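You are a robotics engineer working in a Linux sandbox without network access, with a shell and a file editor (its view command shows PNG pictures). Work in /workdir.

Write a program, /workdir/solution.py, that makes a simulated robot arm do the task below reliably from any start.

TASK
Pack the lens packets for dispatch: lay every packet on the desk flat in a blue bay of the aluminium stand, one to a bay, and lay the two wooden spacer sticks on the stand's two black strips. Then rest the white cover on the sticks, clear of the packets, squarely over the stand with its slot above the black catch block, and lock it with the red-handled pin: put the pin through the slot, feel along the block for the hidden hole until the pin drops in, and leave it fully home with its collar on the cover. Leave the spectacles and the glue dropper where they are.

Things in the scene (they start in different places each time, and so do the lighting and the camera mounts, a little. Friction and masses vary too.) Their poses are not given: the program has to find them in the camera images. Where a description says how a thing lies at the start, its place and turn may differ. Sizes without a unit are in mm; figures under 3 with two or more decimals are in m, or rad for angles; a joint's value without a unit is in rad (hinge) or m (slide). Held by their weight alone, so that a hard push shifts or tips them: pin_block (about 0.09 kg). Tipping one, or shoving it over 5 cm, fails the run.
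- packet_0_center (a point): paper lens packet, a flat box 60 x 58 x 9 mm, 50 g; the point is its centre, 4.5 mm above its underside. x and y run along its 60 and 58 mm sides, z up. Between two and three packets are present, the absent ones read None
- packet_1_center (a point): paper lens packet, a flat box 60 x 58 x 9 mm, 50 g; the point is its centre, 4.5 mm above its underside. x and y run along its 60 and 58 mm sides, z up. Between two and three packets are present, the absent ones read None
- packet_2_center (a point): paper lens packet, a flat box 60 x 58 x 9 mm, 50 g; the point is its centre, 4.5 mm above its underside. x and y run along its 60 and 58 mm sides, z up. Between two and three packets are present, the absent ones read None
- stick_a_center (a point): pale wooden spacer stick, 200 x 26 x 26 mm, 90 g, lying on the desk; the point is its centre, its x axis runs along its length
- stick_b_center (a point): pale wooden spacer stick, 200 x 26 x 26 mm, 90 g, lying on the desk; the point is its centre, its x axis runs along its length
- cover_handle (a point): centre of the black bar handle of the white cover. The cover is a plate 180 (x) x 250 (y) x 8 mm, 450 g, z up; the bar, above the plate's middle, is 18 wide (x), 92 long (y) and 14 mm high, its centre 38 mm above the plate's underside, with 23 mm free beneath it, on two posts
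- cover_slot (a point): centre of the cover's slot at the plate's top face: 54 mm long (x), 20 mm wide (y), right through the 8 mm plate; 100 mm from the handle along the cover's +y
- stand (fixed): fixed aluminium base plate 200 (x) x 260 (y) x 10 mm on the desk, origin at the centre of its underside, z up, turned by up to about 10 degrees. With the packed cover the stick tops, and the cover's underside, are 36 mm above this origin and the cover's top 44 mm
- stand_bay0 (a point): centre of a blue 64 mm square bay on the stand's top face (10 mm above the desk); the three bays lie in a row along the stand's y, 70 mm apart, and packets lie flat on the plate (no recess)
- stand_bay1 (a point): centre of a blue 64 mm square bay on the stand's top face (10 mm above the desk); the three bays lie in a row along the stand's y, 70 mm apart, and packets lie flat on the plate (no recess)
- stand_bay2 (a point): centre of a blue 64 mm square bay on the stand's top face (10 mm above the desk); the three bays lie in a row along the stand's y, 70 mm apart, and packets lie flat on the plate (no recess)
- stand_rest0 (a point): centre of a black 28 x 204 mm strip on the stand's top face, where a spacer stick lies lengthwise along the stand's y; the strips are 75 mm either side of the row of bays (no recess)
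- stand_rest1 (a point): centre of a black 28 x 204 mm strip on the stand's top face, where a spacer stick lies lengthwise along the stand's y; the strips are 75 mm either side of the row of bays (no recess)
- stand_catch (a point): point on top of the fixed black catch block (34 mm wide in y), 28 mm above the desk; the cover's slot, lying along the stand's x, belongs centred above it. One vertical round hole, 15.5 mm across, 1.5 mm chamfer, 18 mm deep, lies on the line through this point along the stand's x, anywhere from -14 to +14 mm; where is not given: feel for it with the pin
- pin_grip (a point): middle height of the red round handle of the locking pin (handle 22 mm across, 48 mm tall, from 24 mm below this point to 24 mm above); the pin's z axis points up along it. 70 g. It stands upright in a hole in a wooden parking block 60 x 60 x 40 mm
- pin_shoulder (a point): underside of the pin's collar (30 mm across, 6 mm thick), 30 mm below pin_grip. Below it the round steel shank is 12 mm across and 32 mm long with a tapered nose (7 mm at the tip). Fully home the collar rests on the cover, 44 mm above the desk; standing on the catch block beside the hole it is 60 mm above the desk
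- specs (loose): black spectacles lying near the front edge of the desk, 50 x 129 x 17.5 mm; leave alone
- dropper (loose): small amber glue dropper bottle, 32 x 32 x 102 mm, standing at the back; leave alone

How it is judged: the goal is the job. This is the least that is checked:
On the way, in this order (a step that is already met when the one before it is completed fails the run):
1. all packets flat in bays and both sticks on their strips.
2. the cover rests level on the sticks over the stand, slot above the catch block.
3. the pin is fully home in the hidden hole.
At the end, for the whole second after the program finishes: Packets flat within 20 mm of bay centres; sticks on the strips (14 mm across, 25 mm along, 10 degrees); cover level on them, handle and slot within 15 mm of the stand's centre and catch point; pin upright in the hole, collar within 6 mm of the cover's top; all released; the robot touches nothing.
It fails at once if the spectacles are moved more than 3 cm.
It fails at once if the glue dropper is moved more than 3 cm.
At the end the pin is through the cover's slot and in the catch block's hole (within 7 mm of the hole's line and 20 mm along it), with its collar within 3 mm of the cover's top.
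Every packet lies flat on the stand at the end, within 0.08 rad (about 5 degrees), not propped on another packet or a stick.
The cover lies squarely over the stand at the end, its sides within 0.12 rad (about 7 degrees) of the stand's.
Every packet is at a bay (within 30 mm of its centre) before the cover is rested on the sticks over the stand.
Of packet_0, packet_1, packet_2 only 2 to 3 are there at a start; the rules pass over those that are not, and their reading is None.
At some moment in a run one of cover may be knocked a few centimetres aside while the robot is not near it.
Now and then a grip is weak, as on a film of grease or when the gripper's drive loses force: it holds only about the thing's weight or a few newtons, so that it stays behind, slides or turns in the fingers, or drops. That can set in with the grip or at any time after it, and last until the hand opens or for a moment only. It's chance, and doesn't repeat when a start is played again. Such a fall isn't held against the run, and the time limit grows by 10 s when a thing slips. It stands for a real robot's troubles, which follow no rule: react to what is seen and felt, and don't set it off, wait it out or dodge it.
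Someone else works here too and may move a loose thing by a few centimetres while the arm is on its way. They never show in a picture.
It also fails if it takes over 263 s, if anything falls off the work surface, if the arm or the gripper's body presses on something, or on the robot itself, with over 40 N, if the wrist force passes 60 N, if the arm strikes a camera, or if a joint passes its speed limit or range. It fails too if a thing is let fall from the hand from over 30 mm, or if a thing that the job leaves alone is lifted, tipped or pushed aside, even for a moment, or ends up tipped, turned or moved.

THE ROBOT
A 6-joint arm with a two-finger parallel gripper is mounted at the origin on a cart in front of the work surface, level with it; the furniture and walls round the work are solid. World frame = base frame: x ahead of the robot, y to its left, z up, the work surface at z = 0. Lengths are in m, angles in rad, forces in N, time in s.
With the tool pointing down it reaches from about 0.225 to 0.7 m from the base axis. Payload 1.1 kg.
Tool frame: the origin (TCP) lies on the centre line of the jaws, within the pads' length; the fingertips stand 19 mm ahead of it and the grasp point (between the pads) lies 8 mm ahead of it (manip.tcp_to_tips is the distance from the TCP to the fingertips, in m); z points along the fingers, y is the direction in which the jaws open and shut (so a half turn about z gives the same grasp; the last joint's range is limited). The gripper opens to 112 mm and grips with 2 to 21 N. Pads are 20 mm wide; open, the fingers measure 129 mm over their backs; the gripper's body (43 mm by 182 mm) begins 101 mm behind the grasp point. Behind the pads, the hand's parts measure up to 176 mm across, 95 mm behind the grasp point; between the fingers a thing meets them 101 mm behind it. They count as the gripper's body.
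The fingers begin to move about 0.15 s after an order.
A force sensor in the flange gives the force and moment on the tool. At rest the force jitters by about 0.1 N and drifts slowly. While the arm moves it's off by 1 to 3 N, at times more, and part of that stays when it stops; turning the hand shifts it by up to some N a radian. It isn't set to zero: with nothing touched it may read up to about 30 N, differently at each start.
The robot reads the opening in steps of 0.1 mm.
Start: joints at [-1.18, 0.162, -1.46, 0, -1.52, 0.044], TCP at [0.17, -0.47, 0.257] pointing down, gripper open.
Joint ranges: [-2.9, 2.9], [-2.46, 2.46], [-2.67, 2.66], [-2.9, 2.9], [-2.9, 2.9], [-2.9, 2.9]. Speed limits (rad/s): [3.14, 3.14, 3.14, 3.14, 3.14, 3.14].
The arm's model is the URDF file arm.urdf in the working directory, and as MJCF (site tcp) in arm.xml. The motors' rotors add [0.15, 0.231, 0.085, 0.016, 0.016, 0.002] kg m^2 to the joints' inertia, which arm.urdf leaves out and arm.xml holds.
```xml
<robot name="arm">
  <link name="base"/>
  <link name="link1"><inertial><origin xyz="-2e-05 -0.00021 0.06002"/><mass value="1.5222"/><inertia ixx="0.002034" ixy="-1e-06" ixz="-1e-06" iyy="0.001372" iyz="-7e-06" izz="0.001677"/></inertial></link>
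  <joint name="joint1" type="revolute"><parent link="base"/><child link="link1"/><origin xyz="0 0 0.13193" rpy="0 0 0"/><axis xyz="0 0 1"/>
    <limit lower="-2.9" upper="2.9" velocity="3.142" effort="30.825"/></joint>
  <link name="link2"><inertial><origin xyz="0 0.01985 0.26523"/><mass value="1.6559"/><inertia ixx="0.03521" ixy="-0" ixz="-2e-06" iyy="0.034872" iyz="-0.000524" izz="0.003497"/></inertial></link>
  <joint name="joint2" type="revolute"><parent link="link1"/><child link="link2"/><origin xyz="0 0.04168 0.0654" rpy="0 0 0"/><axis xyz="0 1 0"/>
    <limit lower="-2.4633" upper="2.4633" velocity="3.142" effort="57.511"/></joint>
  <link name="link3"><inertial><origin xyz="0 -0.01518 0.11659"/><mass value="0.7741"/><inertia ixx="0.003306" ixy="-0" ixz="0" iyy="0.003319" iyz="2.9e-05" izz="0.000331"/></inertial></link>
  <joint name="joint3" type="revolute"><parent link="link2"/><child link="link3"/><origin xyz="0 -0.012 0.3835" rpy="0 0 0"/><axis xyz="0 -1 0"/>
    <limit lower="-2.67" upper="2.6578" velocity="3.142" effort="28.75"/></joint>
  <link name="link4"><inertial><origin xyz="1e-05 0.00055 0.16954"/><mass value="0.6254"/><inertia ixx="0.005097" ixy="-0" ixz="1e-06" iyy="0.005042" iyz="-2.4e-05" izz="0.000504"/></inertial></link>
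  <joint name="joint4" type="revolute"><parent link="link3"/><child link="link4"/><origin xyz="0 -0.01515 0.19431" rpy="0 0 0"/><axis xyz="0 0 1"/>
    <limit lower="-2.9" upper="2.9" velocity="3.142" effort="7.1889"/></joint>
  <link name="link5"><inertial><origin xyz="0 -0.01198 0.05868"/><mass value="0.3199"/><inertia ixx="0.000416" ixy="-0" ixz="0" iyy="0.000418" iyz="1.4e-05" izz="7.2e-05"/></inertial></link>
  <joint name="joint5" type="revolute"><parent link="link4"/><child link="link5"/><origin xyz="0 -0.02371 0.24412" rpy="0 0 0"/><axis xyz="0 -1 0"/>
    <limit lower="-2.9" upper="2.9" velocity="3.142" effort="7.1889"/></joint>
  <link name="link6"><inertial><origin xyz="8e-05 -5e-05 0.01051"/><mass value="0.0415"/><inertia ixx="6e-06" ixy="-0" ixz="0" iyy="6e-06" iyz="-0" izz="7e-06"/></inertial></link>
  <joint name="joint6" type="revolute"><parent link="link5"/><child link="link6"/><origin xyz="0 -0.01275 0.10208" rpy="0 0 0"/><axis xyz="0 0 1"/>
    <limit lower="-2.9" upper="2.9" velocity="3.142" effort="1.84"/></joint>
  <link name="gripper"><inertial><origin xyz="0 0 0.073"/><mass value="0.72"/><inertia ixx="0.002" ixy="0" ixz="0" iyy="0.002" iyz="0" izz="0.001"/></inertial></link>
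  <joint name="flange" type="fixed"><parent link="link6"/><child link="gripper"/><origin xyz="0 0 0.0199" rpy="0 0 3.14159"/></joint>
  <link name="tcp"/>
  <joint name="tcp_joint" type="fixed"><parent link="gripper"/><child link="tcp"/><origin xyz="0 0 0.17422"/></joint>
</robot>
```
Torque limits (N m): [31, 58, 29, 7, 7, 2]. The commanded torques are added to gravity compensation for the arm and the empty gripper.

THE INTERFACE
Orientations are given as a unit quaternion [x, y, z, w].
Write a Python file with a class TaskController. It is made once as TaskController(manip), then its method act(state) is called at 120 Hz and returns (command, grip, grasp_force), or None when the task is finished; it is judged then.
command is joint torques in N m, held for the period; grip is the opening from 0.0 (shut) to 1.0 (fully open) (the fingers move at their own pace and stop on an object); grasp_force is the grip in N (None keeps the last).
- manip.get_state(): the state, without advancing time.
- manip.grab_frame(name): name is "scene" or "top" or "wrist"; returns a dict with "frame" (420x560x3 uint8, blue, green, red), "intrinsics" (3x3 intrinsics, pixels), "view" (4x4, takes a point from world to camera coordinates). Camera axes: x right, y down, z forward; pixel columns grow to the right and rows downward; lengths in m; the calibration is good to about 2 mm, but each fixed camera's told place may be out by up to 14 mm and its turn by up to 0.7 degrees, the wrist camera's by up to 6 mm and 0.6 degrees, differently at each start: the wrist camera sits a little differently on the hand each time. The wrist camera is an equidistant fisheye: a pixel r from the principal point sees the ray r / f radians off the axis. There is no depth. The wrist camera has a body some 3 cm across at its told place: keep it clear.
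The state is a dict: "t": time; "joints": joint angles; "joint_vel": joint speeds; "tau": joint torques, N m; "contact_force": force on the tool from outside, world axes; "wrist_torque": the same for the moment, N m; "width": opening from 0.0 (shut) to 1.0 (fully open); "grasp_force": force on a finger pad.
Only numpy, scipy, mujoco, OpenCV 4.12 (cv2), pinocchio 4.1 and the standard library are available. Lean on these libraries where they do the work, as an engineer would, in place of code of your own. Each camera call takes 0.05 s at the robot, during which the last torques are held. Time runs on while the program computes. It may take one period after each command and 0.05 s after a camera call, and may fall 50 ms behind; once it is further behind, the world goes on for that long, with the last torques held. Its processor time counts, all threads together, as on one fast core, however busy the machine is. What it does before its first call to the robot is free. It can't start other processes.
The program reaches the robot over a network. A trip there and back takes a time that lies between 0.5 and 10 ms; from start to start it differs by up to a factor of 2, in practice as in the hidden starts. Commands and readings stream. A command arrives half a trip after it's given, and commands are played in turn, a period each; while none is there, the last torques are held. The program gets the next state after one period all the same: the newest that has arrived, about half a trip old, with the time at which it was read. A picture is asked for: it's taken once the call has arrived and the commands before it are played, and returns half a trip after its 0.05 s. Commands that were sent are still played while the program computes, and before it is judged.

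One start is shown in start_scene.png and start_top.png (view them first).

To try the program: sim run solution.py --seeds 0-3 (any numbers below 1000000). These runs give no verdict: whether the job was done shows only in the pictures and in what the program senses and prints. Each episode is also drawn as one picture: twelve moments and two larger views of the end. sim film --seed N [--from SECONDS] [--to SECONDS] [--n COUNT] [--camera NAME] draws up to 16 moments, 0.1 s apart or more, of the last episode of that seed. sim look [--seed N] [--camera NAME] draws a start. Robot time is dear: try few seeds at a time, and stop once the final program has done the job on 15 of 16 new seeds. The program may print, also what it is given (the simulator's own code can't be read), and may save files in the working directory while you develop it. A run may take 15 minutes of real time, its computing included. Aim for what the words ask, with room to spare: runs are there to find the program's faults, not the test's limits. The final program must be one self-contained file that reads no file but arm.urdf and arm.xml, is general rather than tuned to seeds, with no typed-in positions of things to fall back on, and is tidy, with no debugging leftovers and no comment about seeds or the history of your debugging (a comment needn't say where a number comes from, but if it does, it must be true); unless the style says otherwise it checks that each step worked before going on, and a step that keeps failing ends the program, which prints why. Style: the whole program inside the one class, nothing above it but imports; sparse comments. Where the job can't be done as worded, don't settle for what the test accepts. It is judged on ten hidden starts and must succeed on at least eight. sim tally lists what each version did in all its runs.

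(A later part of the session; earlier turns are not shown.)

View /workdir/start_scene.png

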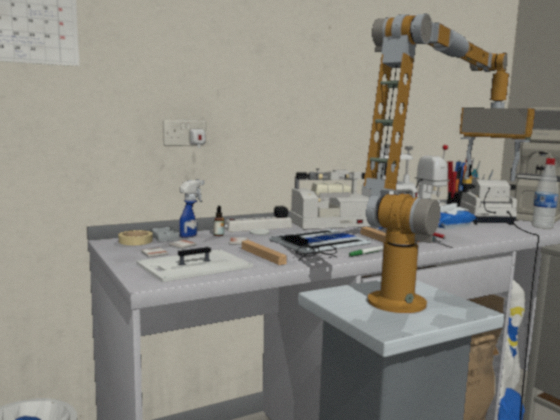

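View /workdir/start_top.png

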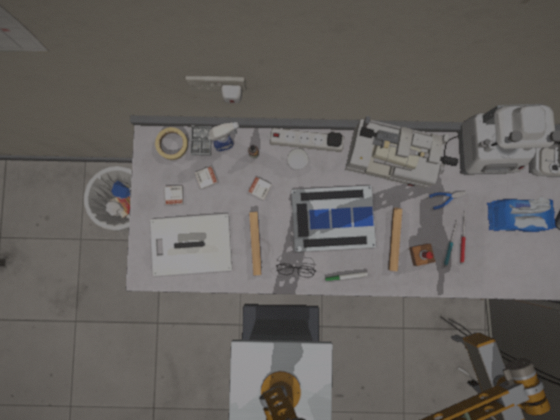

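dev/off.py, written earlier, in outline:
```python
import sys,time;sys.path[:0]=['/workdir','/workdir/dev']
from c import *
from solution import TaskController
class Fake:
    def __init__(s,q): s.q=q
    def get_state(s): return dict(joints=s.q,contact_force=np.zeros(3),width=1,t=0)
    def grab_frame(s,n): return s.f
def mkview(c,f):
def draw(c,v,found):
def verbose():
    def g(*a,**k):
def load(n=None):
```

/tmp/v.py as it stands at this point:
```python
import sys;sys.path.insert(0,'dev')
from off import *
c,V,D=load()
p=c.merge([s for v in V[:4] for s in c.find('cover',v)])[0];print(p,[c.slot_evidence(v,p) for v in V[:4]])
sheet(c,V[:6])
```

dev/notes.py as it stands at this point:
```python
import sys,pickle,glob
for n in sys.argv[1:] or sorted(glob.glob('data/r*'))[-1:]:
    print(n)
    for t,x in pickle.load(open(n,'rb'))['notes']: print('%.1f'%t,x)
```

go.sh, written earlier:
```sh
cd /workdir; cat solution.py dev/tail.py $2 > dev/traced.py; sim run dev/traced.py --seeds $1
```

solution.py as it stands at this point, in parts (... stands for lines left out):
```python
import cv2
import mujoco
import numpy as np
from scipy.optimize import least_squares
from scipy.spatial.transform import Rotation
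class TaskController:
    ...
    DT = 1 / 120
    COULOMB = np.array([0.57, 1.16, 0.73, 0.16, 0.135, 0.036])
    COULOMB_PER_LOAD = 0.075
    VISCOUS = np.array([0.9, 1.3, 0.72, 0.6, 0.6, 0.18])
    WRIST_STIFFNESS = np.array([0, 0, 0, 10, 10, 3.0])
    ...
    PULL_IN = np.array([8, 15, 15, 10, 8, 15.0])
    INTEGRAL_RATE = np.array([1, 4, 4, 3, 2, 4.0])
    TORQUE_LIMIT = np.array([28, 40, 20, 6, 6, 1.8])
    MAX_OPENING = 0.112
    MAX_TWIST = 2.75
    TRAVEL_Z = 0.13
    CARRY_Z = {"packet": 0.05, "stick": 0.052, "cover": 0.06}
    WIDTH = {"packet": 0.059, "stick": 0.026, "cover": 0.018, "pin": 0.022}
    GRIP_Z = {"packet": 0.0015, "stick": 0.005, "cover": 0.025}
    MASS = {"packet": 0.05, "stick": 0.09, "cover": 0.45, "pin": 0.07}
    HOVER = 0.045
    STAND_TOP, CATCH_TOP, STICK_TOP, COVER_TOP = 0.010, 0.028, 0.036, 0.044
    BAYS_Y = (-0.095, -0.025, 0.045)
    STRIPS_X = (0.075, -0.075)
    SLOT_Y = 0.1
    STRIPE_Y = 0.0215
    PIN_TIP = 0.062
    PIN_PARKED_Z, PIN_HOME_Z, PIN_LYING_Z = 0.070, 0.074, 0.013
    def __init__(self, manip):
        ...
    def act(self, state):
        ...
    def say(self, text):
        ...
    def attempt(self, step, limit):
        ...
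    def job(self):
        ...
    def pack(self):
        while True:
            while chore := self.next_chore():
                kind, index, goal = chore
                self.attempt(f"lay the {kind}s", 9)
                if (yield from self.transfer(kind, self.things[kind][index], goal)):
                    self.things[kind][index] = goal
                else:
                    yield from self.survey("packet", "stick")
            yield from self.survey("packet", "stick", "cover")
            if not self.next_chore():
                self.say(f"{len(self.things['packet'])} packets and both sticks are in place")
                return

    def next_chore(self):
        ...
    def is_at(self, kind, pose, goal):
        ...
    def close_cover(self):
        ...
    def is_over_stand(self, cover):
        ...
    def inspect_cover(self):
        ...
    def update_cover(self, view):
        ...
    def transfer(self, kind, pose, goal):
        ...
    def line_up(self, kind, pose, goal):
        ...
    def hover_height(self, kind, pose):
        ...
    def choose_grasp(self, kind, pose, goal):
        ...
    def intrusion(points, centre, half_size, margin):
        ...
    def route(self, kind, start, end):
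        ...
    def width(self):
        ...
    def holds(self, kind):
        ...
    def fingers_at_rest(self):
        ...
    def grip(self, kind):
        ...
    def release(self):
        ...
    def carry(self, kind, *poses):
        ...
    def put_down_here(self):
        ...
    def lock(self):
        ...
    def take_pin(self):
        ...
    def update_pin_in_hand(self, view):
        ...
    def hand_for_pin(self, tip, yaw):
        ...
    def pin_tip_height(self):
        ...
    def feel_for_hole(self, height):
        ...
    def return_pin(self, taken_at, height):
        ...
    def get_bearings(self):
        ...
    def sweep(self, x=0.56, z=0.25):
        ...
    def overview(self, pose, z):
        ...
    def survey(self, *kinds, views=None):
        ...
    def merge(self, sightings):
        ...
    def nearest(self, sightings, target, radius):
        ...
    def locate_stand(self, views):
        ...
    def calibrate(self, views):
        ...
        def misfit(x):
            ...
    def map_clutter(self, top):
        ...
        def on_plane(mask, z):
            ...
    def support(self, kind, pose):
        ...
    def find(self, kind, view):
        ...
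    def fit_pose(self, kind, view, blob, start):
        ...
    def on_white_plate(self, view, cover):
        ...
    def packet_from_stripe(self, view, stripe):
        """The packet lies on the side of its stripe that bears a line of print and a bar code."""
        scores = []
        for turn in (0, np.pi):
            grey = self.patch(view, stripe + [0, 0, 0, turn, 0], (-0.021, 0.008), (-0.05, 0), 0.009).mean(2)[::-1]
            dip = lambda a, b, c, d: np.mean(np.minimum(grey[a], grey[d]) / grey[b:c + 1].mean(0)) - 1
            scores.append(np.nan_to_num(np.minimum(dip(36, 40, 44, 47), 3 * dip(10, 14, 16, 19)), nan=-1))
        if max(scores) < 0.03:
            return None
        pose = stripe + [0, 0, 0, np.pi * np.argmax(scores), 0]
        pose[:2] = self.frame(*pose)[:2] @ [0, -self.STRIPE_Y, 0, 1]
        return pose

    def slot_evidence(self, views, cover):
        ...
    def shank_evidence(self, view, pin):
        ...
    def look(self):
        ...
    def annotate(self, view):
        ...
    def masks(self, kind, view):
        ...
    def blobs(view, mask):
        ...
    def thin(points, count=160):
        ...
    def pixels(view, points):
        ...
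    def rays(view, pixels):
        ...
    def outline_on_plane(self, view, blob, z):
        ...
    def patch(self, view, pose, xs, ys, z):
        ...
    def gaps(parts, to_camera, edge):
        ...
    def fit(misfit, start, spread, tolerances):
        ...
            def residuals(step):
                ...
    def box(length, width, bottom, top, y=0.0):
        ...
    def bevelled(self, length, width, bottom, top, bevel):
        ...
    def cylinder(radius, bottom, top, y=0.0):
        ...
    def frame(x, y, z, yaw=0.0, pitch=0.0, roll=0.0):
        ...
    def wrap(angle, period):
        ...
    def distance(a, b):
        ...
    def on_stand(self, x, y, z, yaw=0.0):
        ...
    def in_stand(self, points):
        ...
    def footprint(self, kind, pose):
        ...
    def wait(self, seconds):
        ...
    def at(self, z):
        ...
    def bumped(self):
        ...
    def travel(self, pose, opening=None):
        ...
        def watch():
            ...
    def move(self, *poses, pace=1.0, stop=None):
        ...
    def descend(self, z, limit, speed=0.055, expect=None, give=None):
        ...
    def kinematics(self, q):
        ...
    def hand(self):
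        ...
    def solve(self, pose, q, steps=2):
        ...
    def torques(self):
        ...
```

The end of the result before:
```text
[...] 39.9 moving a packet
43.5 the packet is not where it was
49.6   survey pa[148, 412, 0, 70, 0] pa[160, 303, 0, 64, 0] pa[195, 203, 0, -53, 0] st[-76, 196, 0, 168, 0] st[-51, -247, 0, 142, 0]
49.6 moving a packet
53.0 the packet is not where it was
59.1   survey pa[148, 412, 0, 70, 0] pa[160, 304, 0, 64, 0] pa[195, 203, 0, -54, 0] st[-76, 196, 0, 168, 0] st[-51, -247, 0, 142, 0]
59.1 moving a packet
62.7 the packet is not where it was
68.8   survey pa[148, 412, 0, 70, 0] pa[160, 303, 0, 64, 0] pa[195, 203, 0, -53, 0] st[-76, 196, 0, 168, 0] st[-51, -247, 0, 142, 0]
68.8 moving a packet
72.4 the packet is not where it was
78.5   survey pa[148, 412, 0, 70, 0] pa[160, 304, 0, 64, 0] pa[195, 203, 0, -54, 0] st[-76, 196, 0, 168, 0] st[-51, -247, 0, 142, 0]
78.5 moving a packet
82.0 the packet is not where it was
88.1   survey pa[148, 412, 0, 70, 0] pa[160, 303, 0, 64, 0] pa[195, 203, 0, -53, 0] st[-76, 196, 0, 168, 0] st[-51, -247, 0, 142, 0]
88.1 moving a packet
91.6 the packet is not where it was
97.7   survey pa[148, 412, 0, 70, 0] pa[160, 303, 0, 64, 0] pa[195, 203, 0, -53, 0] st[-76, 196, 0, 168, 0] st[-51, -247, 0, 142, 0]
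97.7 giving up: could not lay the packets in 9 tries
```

```bash
cd /workdir; cat > /tmp/v.py <<'EOF'
import sys;sys.path.insert(0,'dev')
from off import *
c,V,D=load()
verbose()
v=V[7];print(c.find('packet',v),D['F'][7]['pose'])
im=v['frame'].copy();im[c.masks('packet',v)[0]]=255
cv2.imwrite('/tmp/b.png',np.hstack([draw(c,v,[]),im]))
L=np.array(D['log'])[700:2100];e=L[:-1,13:19]-L[1:,1:7]
e=L[:-1,13:19]-L[1:,1:7]
plot([('e%d'%j,e[:,j]) for j in range(6)]+[('F',(L[:,24:27]-L[0,24:27]).T)])
EOF
python /tmp/v.py
```

View /tmp/b.png

View /tmp/a.png

```text
      raw z -1.3 grow -0.47 q 0.97
      raw z 0.5 grow -0.54 q 0.99
      raw z -2.3 grow -0.38 q 0.97
[(np.float64(0.6790359382694278), array([0.626 , 0.3243, 0.    , 1.3538, 0.    ]))] [ 0.7004  0.1238  0.05   -2.3651  0.    ]
```

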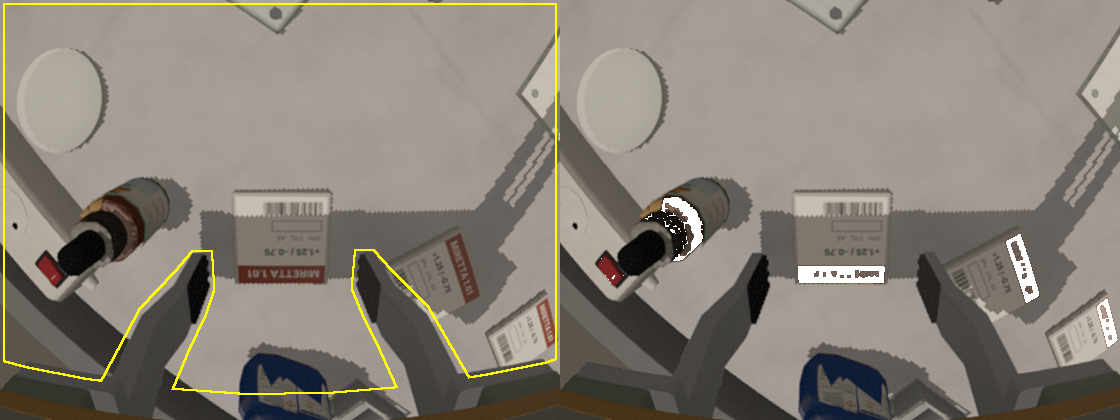

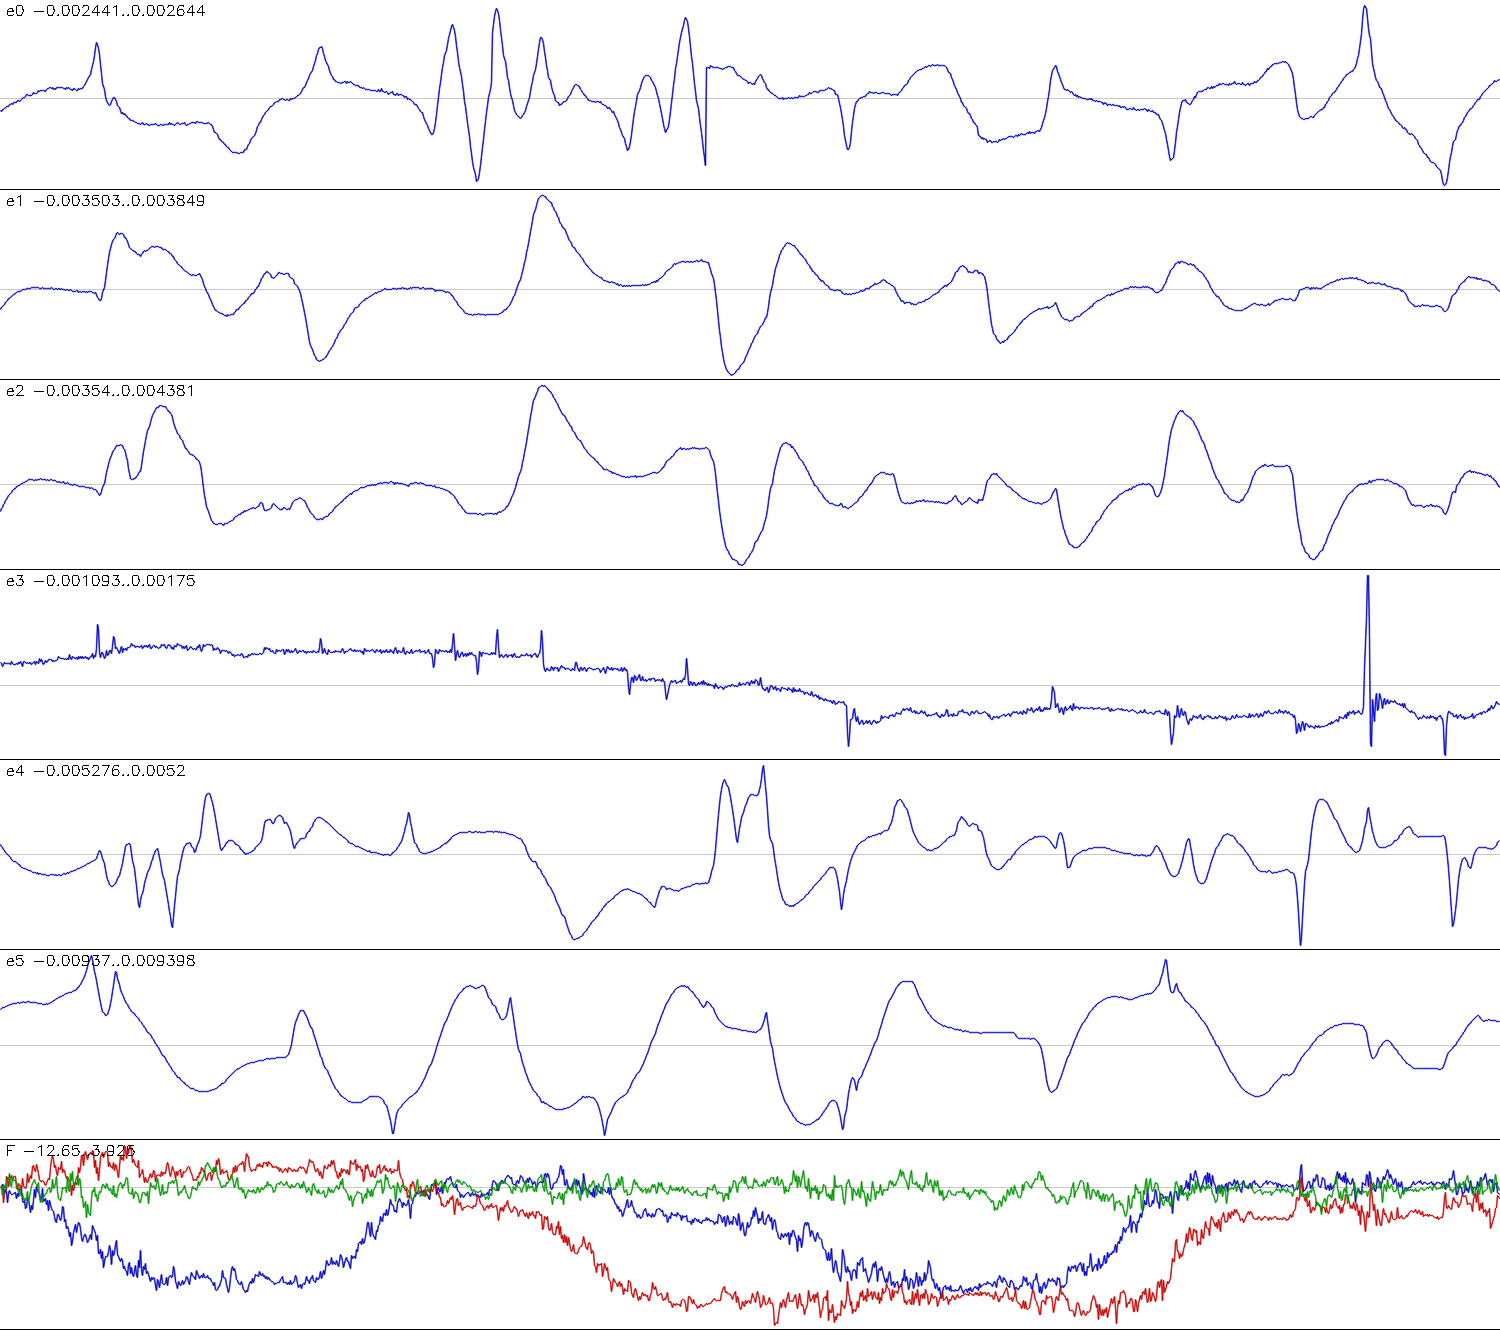

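```bash
cd /workdir; cat > /tmp/e1.py <<'EOF'
exec(open('/tmp/e.py').read())
between("            dip = lambda","        pose = stripe + [0, 0, 0, np.pi",'''            texture = lambda rows: np.percentile(np.abs(np.log(grey[rows, 2:].mean(0) / grey[rows, :-2].mean(0))), 65)
            scores.append(np.nan_to_num(np.sqrt(texture(slice(40, 45)) * texture(slice(14, 17)))))
        if max(scores) < max(0.02, 1.5 * min(scores)):
            return None
''')
rep('''"lay the {kind}s", 9)''','''"lay the {kind}s", 8)''')
save()
EOF
python /tmp/e1.py; cat > /tmp/v.py <<'EOF'
import sys;sys.path.insert(0,'dev')
import off;from off import *
src=open('solution.py').read().replace("        if max(scores) < max(0.02","        print(np.sort(scores).round(3),end=' ')\n        if max(scores) < max(0.02");ns={};exec(src,ns);off.TaskController=TaskController=ns['TaskController']
c,V,D=load()
for v in V[:8]: c.find('packet',v)
print()
for n in sorted(glob.glob('data/s*')):
    log,F=pickle.load(open(n,'rb'));W=[f for f in F if f['name']=='wrist']
    c=TaskController(Fake(W[0]['q']));c.mount=np.linalg.inv(W[0]['view']@c.hand())
    V=[mkview(c,f) for f in W];c.white=np.median([v['tint'] for v in V[:3]],0);c.stand=c.locate_stand(V[:3]);c.calibrate(V[:8]);[c.find('packet',c.annotate(v)) for v in V];print()
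EOF
python /tmp/v.py;  sh dev/go.sh 1 | grep -v '^    \['; python dev/notes.py
```

```text
[0.    0.062] [0.002 0.069] [0.003 0.081] [0.004 0.087] [0.    0.089] [0.004 0.084] [0.004 0.082] [0.003 0.076] [0.    0.081] [0.003 0.173] [0.    0.005] 
[0.004 0.073] [0.004 0.063] [0.004 0.08 ] [0.004 0.068] [0.    0.067] [0.003 0.113] [0.006 0.103] [0.    0.097] 
[0.003 0.063] [0.004 0.075] [0.    0.073] [0.004 0.086] [0.005 0.087] [0.    0.078] [0.003 0.123] [0.005 0.121] [0.    0.103] 
[0.   0.01] [0.003 0.064] [0.004 0.067] [0.003 0.075] [0.003 0.083] [0.003 0.069] [0.003 0.11 ] [0.002 0.118] [0.005 0.13 ] 
seed 1: ran (101.2 s, 1.89 s of it while the program computed)
  peaks (forces smoothed over 0.04 s; joint_speed as a share of its limit): {'wrist_N': 8.3, 'joint_speed': 0.68}; upsets: ['cover knocked at 37.3 s']
  printed:
    data/r1799218289.90.pkl
seed 1 drawn, picture: /workdir/pics/film_7_1.png
1 run
data/r1799218289.90.pkl
11.7   survey pa[148, 412, 0, 70, 0] pa[160, 303, 0, 64, 0] pa[195, 203, 0, -53, 0] st[-76, 196, 0, 168, 0] st[-51, -247, 0, 142, 0] co[-61, 393, 0, 180, 0] pi[-148, -331, 70, 39, 0]
11.7 found 3 packets, both sticks, the cover and the pin
11.7 moving a packet
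15.8   descend to 1.5: False at 2.1, xy err [0.  1.1]
16.3   grip 57.9 mm 21.0 N
19.9   descend to 7.5: True at 12.0, xy err [1.2 0.1]
20.3 moving a packet
25.8   descend to 1.5: False at 2.1, xy err [0.3 0.1]
26.3   grip 57.9 mm 21.0 N
29.8   descend to 7.5: True at 12.1, xy err [ 1.1 -0.1]
30.2 moving a packet
34.4   descend to 1.5: False at 2.1, xy err [0.1 0.1]
34.8   grip 60.2 mm 6.6 N
35.2 the packet slipped from the fingers
41.0   survey pa[148, 413, 0, 70, 0] pa[0, -25, 10, 0, 0] pa[0, -93, 10, 0, 0] st[-76, 196, 0, 168, 0] st[-51, -247, 0, 142, 0]
41.0 moving a packet
45.6   descend to 1.5: False at 2.1, xy err [ 0.2 -0. ]
46.1   grip 59.9 mm 21.0 N
49.7   descend to 7.5: True at 12.0, xy err [1.2 0.4]
50.1 moving a stick
54.3   descend to 5.0: False at 5.2, xy err [0.1 0.3]
54.8   grip 26.0 mm 21.0 N
57.9   descend to 11.0: True at 15.4, xy err [ 0.9 -0.4]
58.3 moving a stick
61.8   descend to 5.0: False at 5.4, xy err [0.1 0.1]
62.3   grip 26.0 mm 21.0 N
65.4   descend to 11.0: True at 15.6, xy err [ 1.  -0.4]
71.7   survey pa[0, -25, 10, 0, 0] pa[0, 45, 10, 90, 0] pa[0, -93, 10, 0, 0] st[75, -1, 10, 90, 0] st[-75, -1, 10, 90, 0] co[-95, 361, 0, 179, 0]
71.7 3 packets and both sticks are in place
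71.7 moving a cover
75.6   descend to 25.0: False at 25.3, xy err [0.2 0.2]
76.2   grip 17.9 mm 21.0 N
82.4   descend to 57.0: True at 61.3, xy err [-0.3 -0.9]
84.8   cover True [-0.6 -0.1] z 36.0 yaw 0.003
84.8 the cover is seated
84.8 fetching the pin
88.1   descend to 58.0: False at 58.4, xy err [0.2 0.1]
88.6   grip 21.5 mm 21.0 N
90.9   in hand True slide -1.9 turn 0.053 tip 103.2
90.9   cover True [-0.3  0.8] z 36.0 yaw -0.001
93.3   descend to 59.3: True at 79.6, xy err [ 0.6 -0.1]
94.4   descend to 59.8: True at 80.2, xy err [0.9 0.3]
95.5   descend to 59.8: True at 80.2, xy err [0.9 0. ]
97.2   descend to 59.7: True at 63.9, xy err [-0.3 -0.2]
97.3   in hand True slide -1.7 turn 0.055 tip 13.0
97.3 the pin dropped in -6 mm along the block
99.5   cover True [-0.5 -0.1] z 36.0 yaw 0.005
99.5 done: packed, covered and locked
```

View /workdir/pics/film_7_1.png

```bash
cd /workdir; cat > /tmp/v.py <<'EOF'
import sys;sys.path.insert(0,'dev')
from off import *
c,V,D=load();c.things['cover']=[c.stand]
sheet(c,V[-6:])
L=np.array(D['log'])
for a,b in((34.3,35.4),(25.8,26.6)): print(L[(L[:,0]>a)&(L[:,0]<b)][::4][:,[0,21,27,28]].T.round(3))
s=L[(L[:,0]>92)&(L[:,0]<97.5)]
plot([('F',(s[:,24:27]-s[0,24:27]).T),('z',s[:,21]),('xy',(s[:,19:21]-s[0,19:21]).T)],'/tmp/b.png')
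EOF
python /tmp/v.py
```

View /tmp/a.png

View /tmp/b.png

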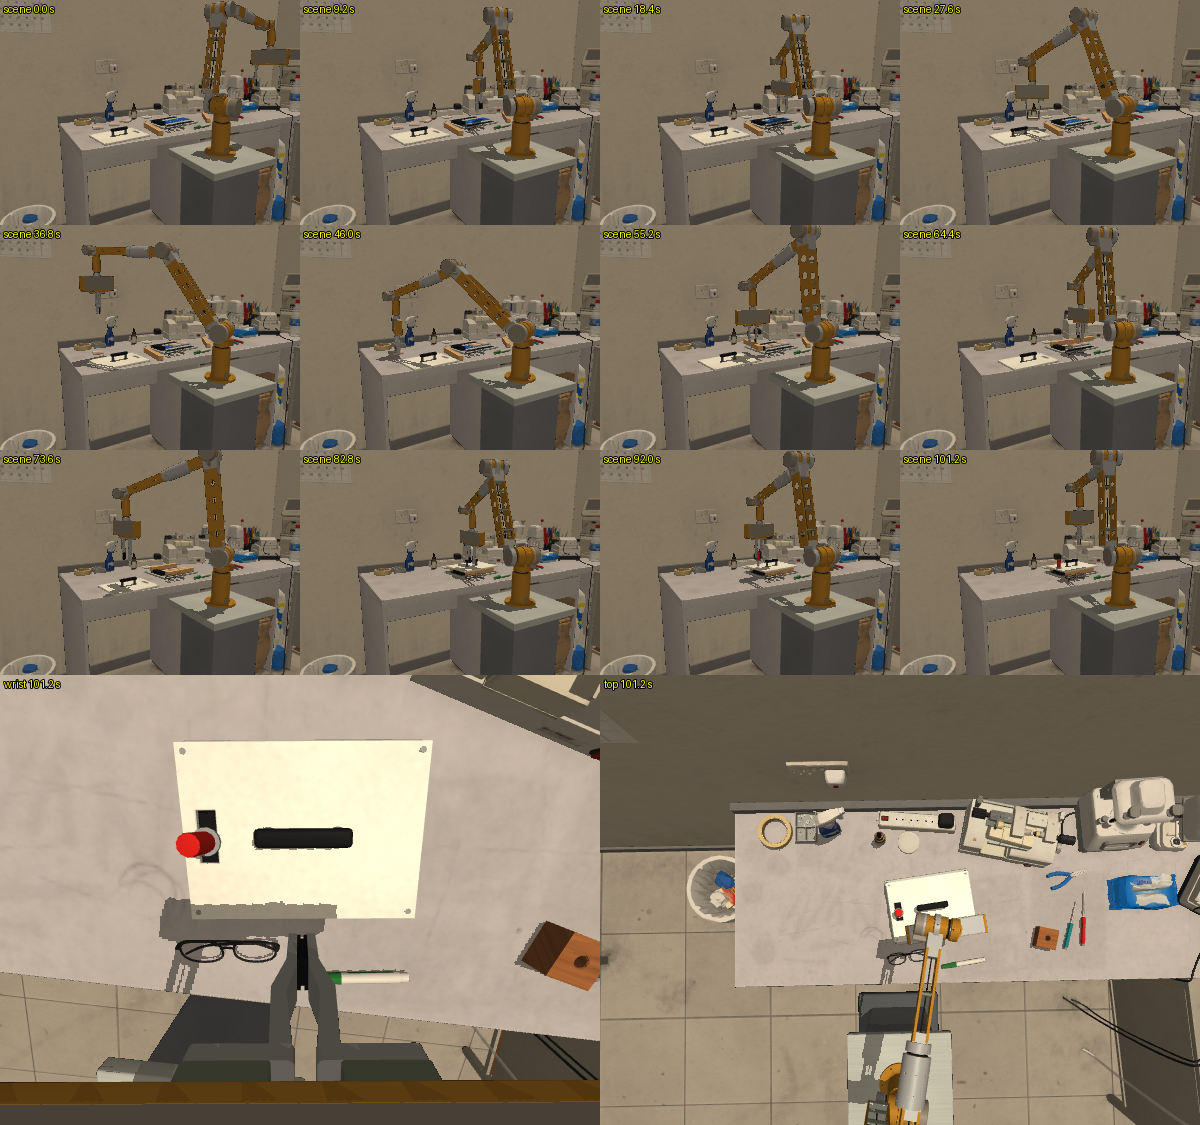

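```text
[[34.308 34.342 34.375 34.408 34.442 34.475 34.508 34.542 34.575 34.608 34.642 34.675 34.708 34.742 34.775 34.808 34.842 34.875 34.908 34.942 34.975 35.008 35.042
  35.075 35.108 35.142 35.175 35.208 35.242 35.275 35.308 35.342 35.375]
 [ 0.001  0.001  0.001  0.001  0.001  0.001  0.001  0.001  0.001  0.001  0.001  0.001  0.001  0.001  0.001  0.001  0.001  0.002  0.003  0.005  0.008  0.012  0.016
   0.02   0.023  0.025  0.025  0.025  0.025  0.025  0.025  0.025  0.025]
 [72.966 72.966 72.966 72.966 72.966 72.966 72.854 70.849 67.507 63.72  59.932 59.932 59.932 59.932 59.932 59.932 60.155 60.155 60.155 60.155 60.155 57.481 48.458
  39.546 30.523 21.611 12.588  6.238  3.119  1.56   0.78   0.446  0.446]
 [ 0.     0.     0.     0.     0.     0.     0.     0.     0.     0.    21.339 21.    20.999 21.    21.    21.     6.614  2.795  2.214  2.095  2.067  0.     0.
   0.     0.     0.     0.     0.     0.     0.     0.     0.     0.   ]]
[[25.808 25.842 25.875 25.908 25.942 25.975 26.008 26.042 26.075 26.108 26.142 26.175 26.208 26.242 26.275 26.308 26.342 26.375 26.408 26.442 26.475 26.508 26.542
  26.575]
 [ 0.001  0.001  0.001  0.001  0.001  0.001  0.001  0.001  0.001  0.001  0.001  0.001  0.001  0.001  0.001  0.001  0.002  0.002  0.003  0.006  0.01   0.014  0.02
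   0.026]
 [72.966 72.966 72.966 72.966 72.966 72.966 72.074 69.289 65.725 61.603 57.927 57.927 57.927 57.927 57.927 57.927 57.927 57.927 57.927 57.927 57.927 57.927 57.927
  57.927]
 [ 0.     0.     0.     0.     0.     0.     0.     0.     0.     0.    21.095 20.999 20.998 20.998 20.999 20.998 20.998 20.998 20.999 20.999 20.999 20.999 20.999
  20.999]]
```

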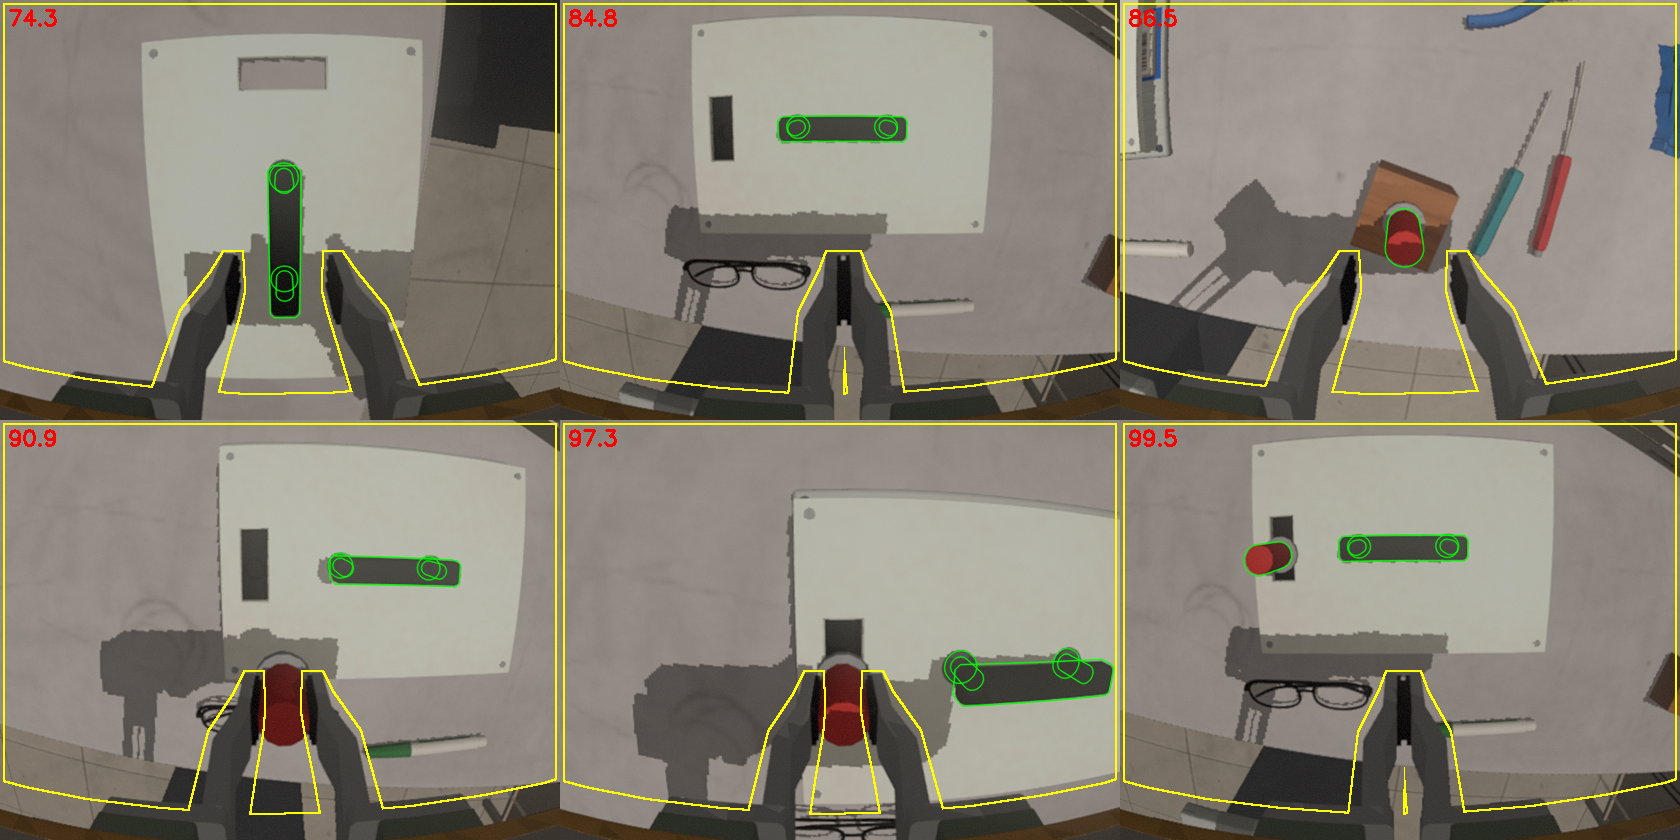

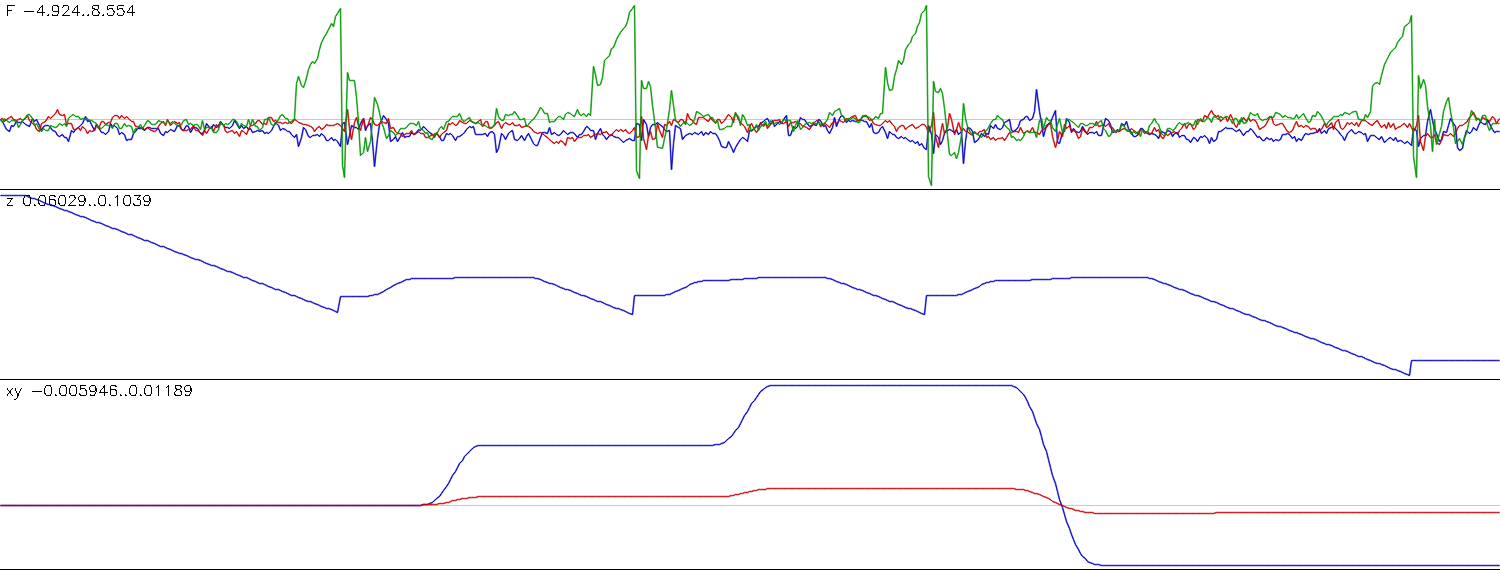

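```bash
cd /workdir; cat > /tmp/v.py <<'EOF'
import sys;sys.path.insert(0,'dev')
from off import *
c,V,D=load();c.things['cover']=[c.stand]
o=[]
def ov(v,T,box):
    im=cv2.resize(v['frame'],None,fx=5,fy=5,interpolation=cv2.INTER_CUBIC);im=cv2.convertScaleAbs(im,alpha=1.6)
    for P in (c.shapes['pin'][0],c.cylinder(.015,-.03,-.024)):
      for u in c.pixels(v,P@T[:3,:3].T+T[:3,3]): cv2.circle(im,tuple((u*5+2).astype(int)),2,(0,255,0),-1)
    x,y=box;o.append(im[y*5:y*5+700,x*5:x*5+500])
v=V[-4];p=c.merge(c.find('pin',v))[0];print(p);ov(v,v['world_to_camera']@c.frame(*p),(235,170))
for v in V[-3:-1]:
    ov(v,v['world_to_camera']@v['hand']@np.diag([1,-1,-1,1])@c.frame(0,0,.012),(235,210))
cv2.imwrite('/tmp/a.png',np.hstack(o))
EOF
python /tmp/v.py
```

View /tmp/a.png

```text
[ 0.4323 -0.4513  0.07    0.046   0.    ]
```

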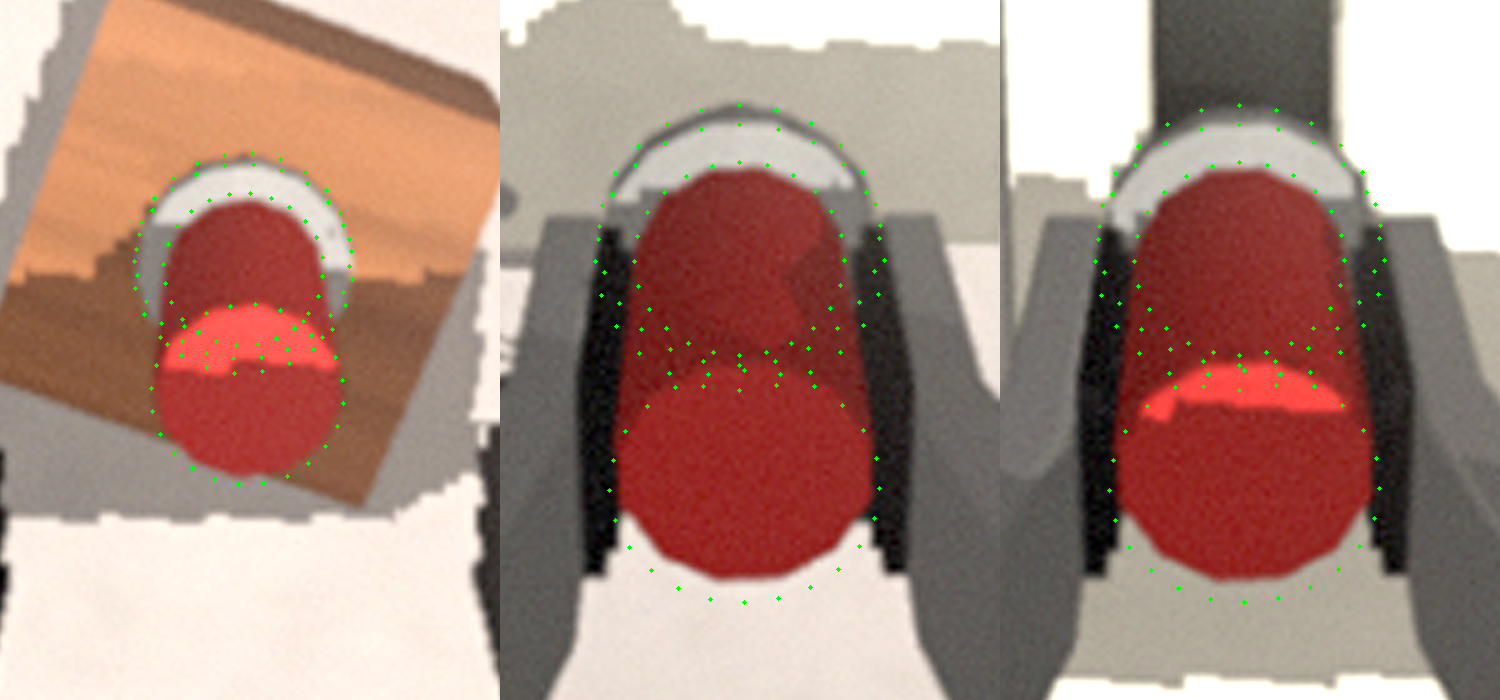

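```bash
cd /workdir; cat > /tmp/v.py <<'EOF'
import sys;sys.path.insert(0,'dev')
from off import *
c,V,D=load();c.things['cover']=[c.stand]
def edge(v,kind,p,m=0):
    u=c.pixels(v,(v['world_to_camera']@np.r_[p[:3],1])[:3]);B=[b for b in c.blobs(v,c.masks(kind,v)[m]) if np.linalg.norm(b.mean(0)-u)<45]
    return c.rays(v,np.vstack(B)) if B else None
home=c.merge(c.find('pin',V[-1]))[0];park=c.merge(c.find('pin',V[-4]))[0];print(home,park)
A=[(v,edge(v,'pin',home),0) for v in V[-2:]]+[(v,edge(v,'pin',park),1) for v in V[:-3] if c.find('pin',v)]
print(len(A))
def f(x):
    S=[c.cylinder(x[0],x[1],x[2])]
    return np.concatenate([c.gaps(S,v['world_to_camera']@(c.frame(x[5],x[6],x[7]) if k else c.frame(x[3],x[4],.074)),e)*v['focal']-x[8] for v,e,k in A if e is not None])
print(c.fit(f,np.r_[.011,-.024,.024,home[:2],park[:2],.07,-.5],np.r_[[.01]*8,.5],(5,1)))
# cover
cov=c.merge(c.find('cover',V[-6]))[0];seat=c.merge(c.find('cover',V[-5]))[0]
A=[(v,edge(v,'cover',cov+[0,0,.038,0,0],2),0) for v in V[-10:-5] if c.find('cover',v)]+[(v,edge(v,'cover',seat+[0,0,.038,0,0],2),1) for v in (V[-5],V[-3],V[-2])]
def g(x):
    S=[c.bevelled(x[0],x[1],.031,.045,x[2])]+[c.cylinder(r,.008,t,y) for r,t in((x[3],.011),(x[4],.031)) for y in(-x[5],x[5])]
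    return np.concatenate([c.gaps(S,v['world_to_camera']@(c.frame(x[9],x[10],.036,x[11]) if k else c.frame(x[6],x[7],0,x[8])),e)*v['focal']+.5 for v,e,k in A if e is not None])
print(len(A),cov,seat,c.fit(g,np.r_[.018,.092,.0025,.009,.0055,.035,cov[[0,1,3]],seat[[0,1,3]]],np.r_[[.01]*12],(3,1)))
EOF
python /tmp/v.py
```

```text
[ 0.5156 -0.005   0.074   1.7724  0.    ] [ 0.4323 -0.4513  0.07    0.046   0.    ]
10
(array([ 0.011 , -0.0202,  0.026 ,  0.5157, -0.0055,  0.4323, -0.4514,  0.0671, -1.1381]), np.float64(0.925223404405392))
6 [0.3912 0.242  0.     0.1209 0.    ] [ 0.5337 -0.1038  0.036   0.1374  0.    ] (array([ 0.0174,  0.0918,  0.0036,  0.0094,  0.0059,  0.0359,  0.3911,  0.2421,  0.1185,  0.5339, -0.1037,  0.1336]), np.float64(0.8467500532581531))
```

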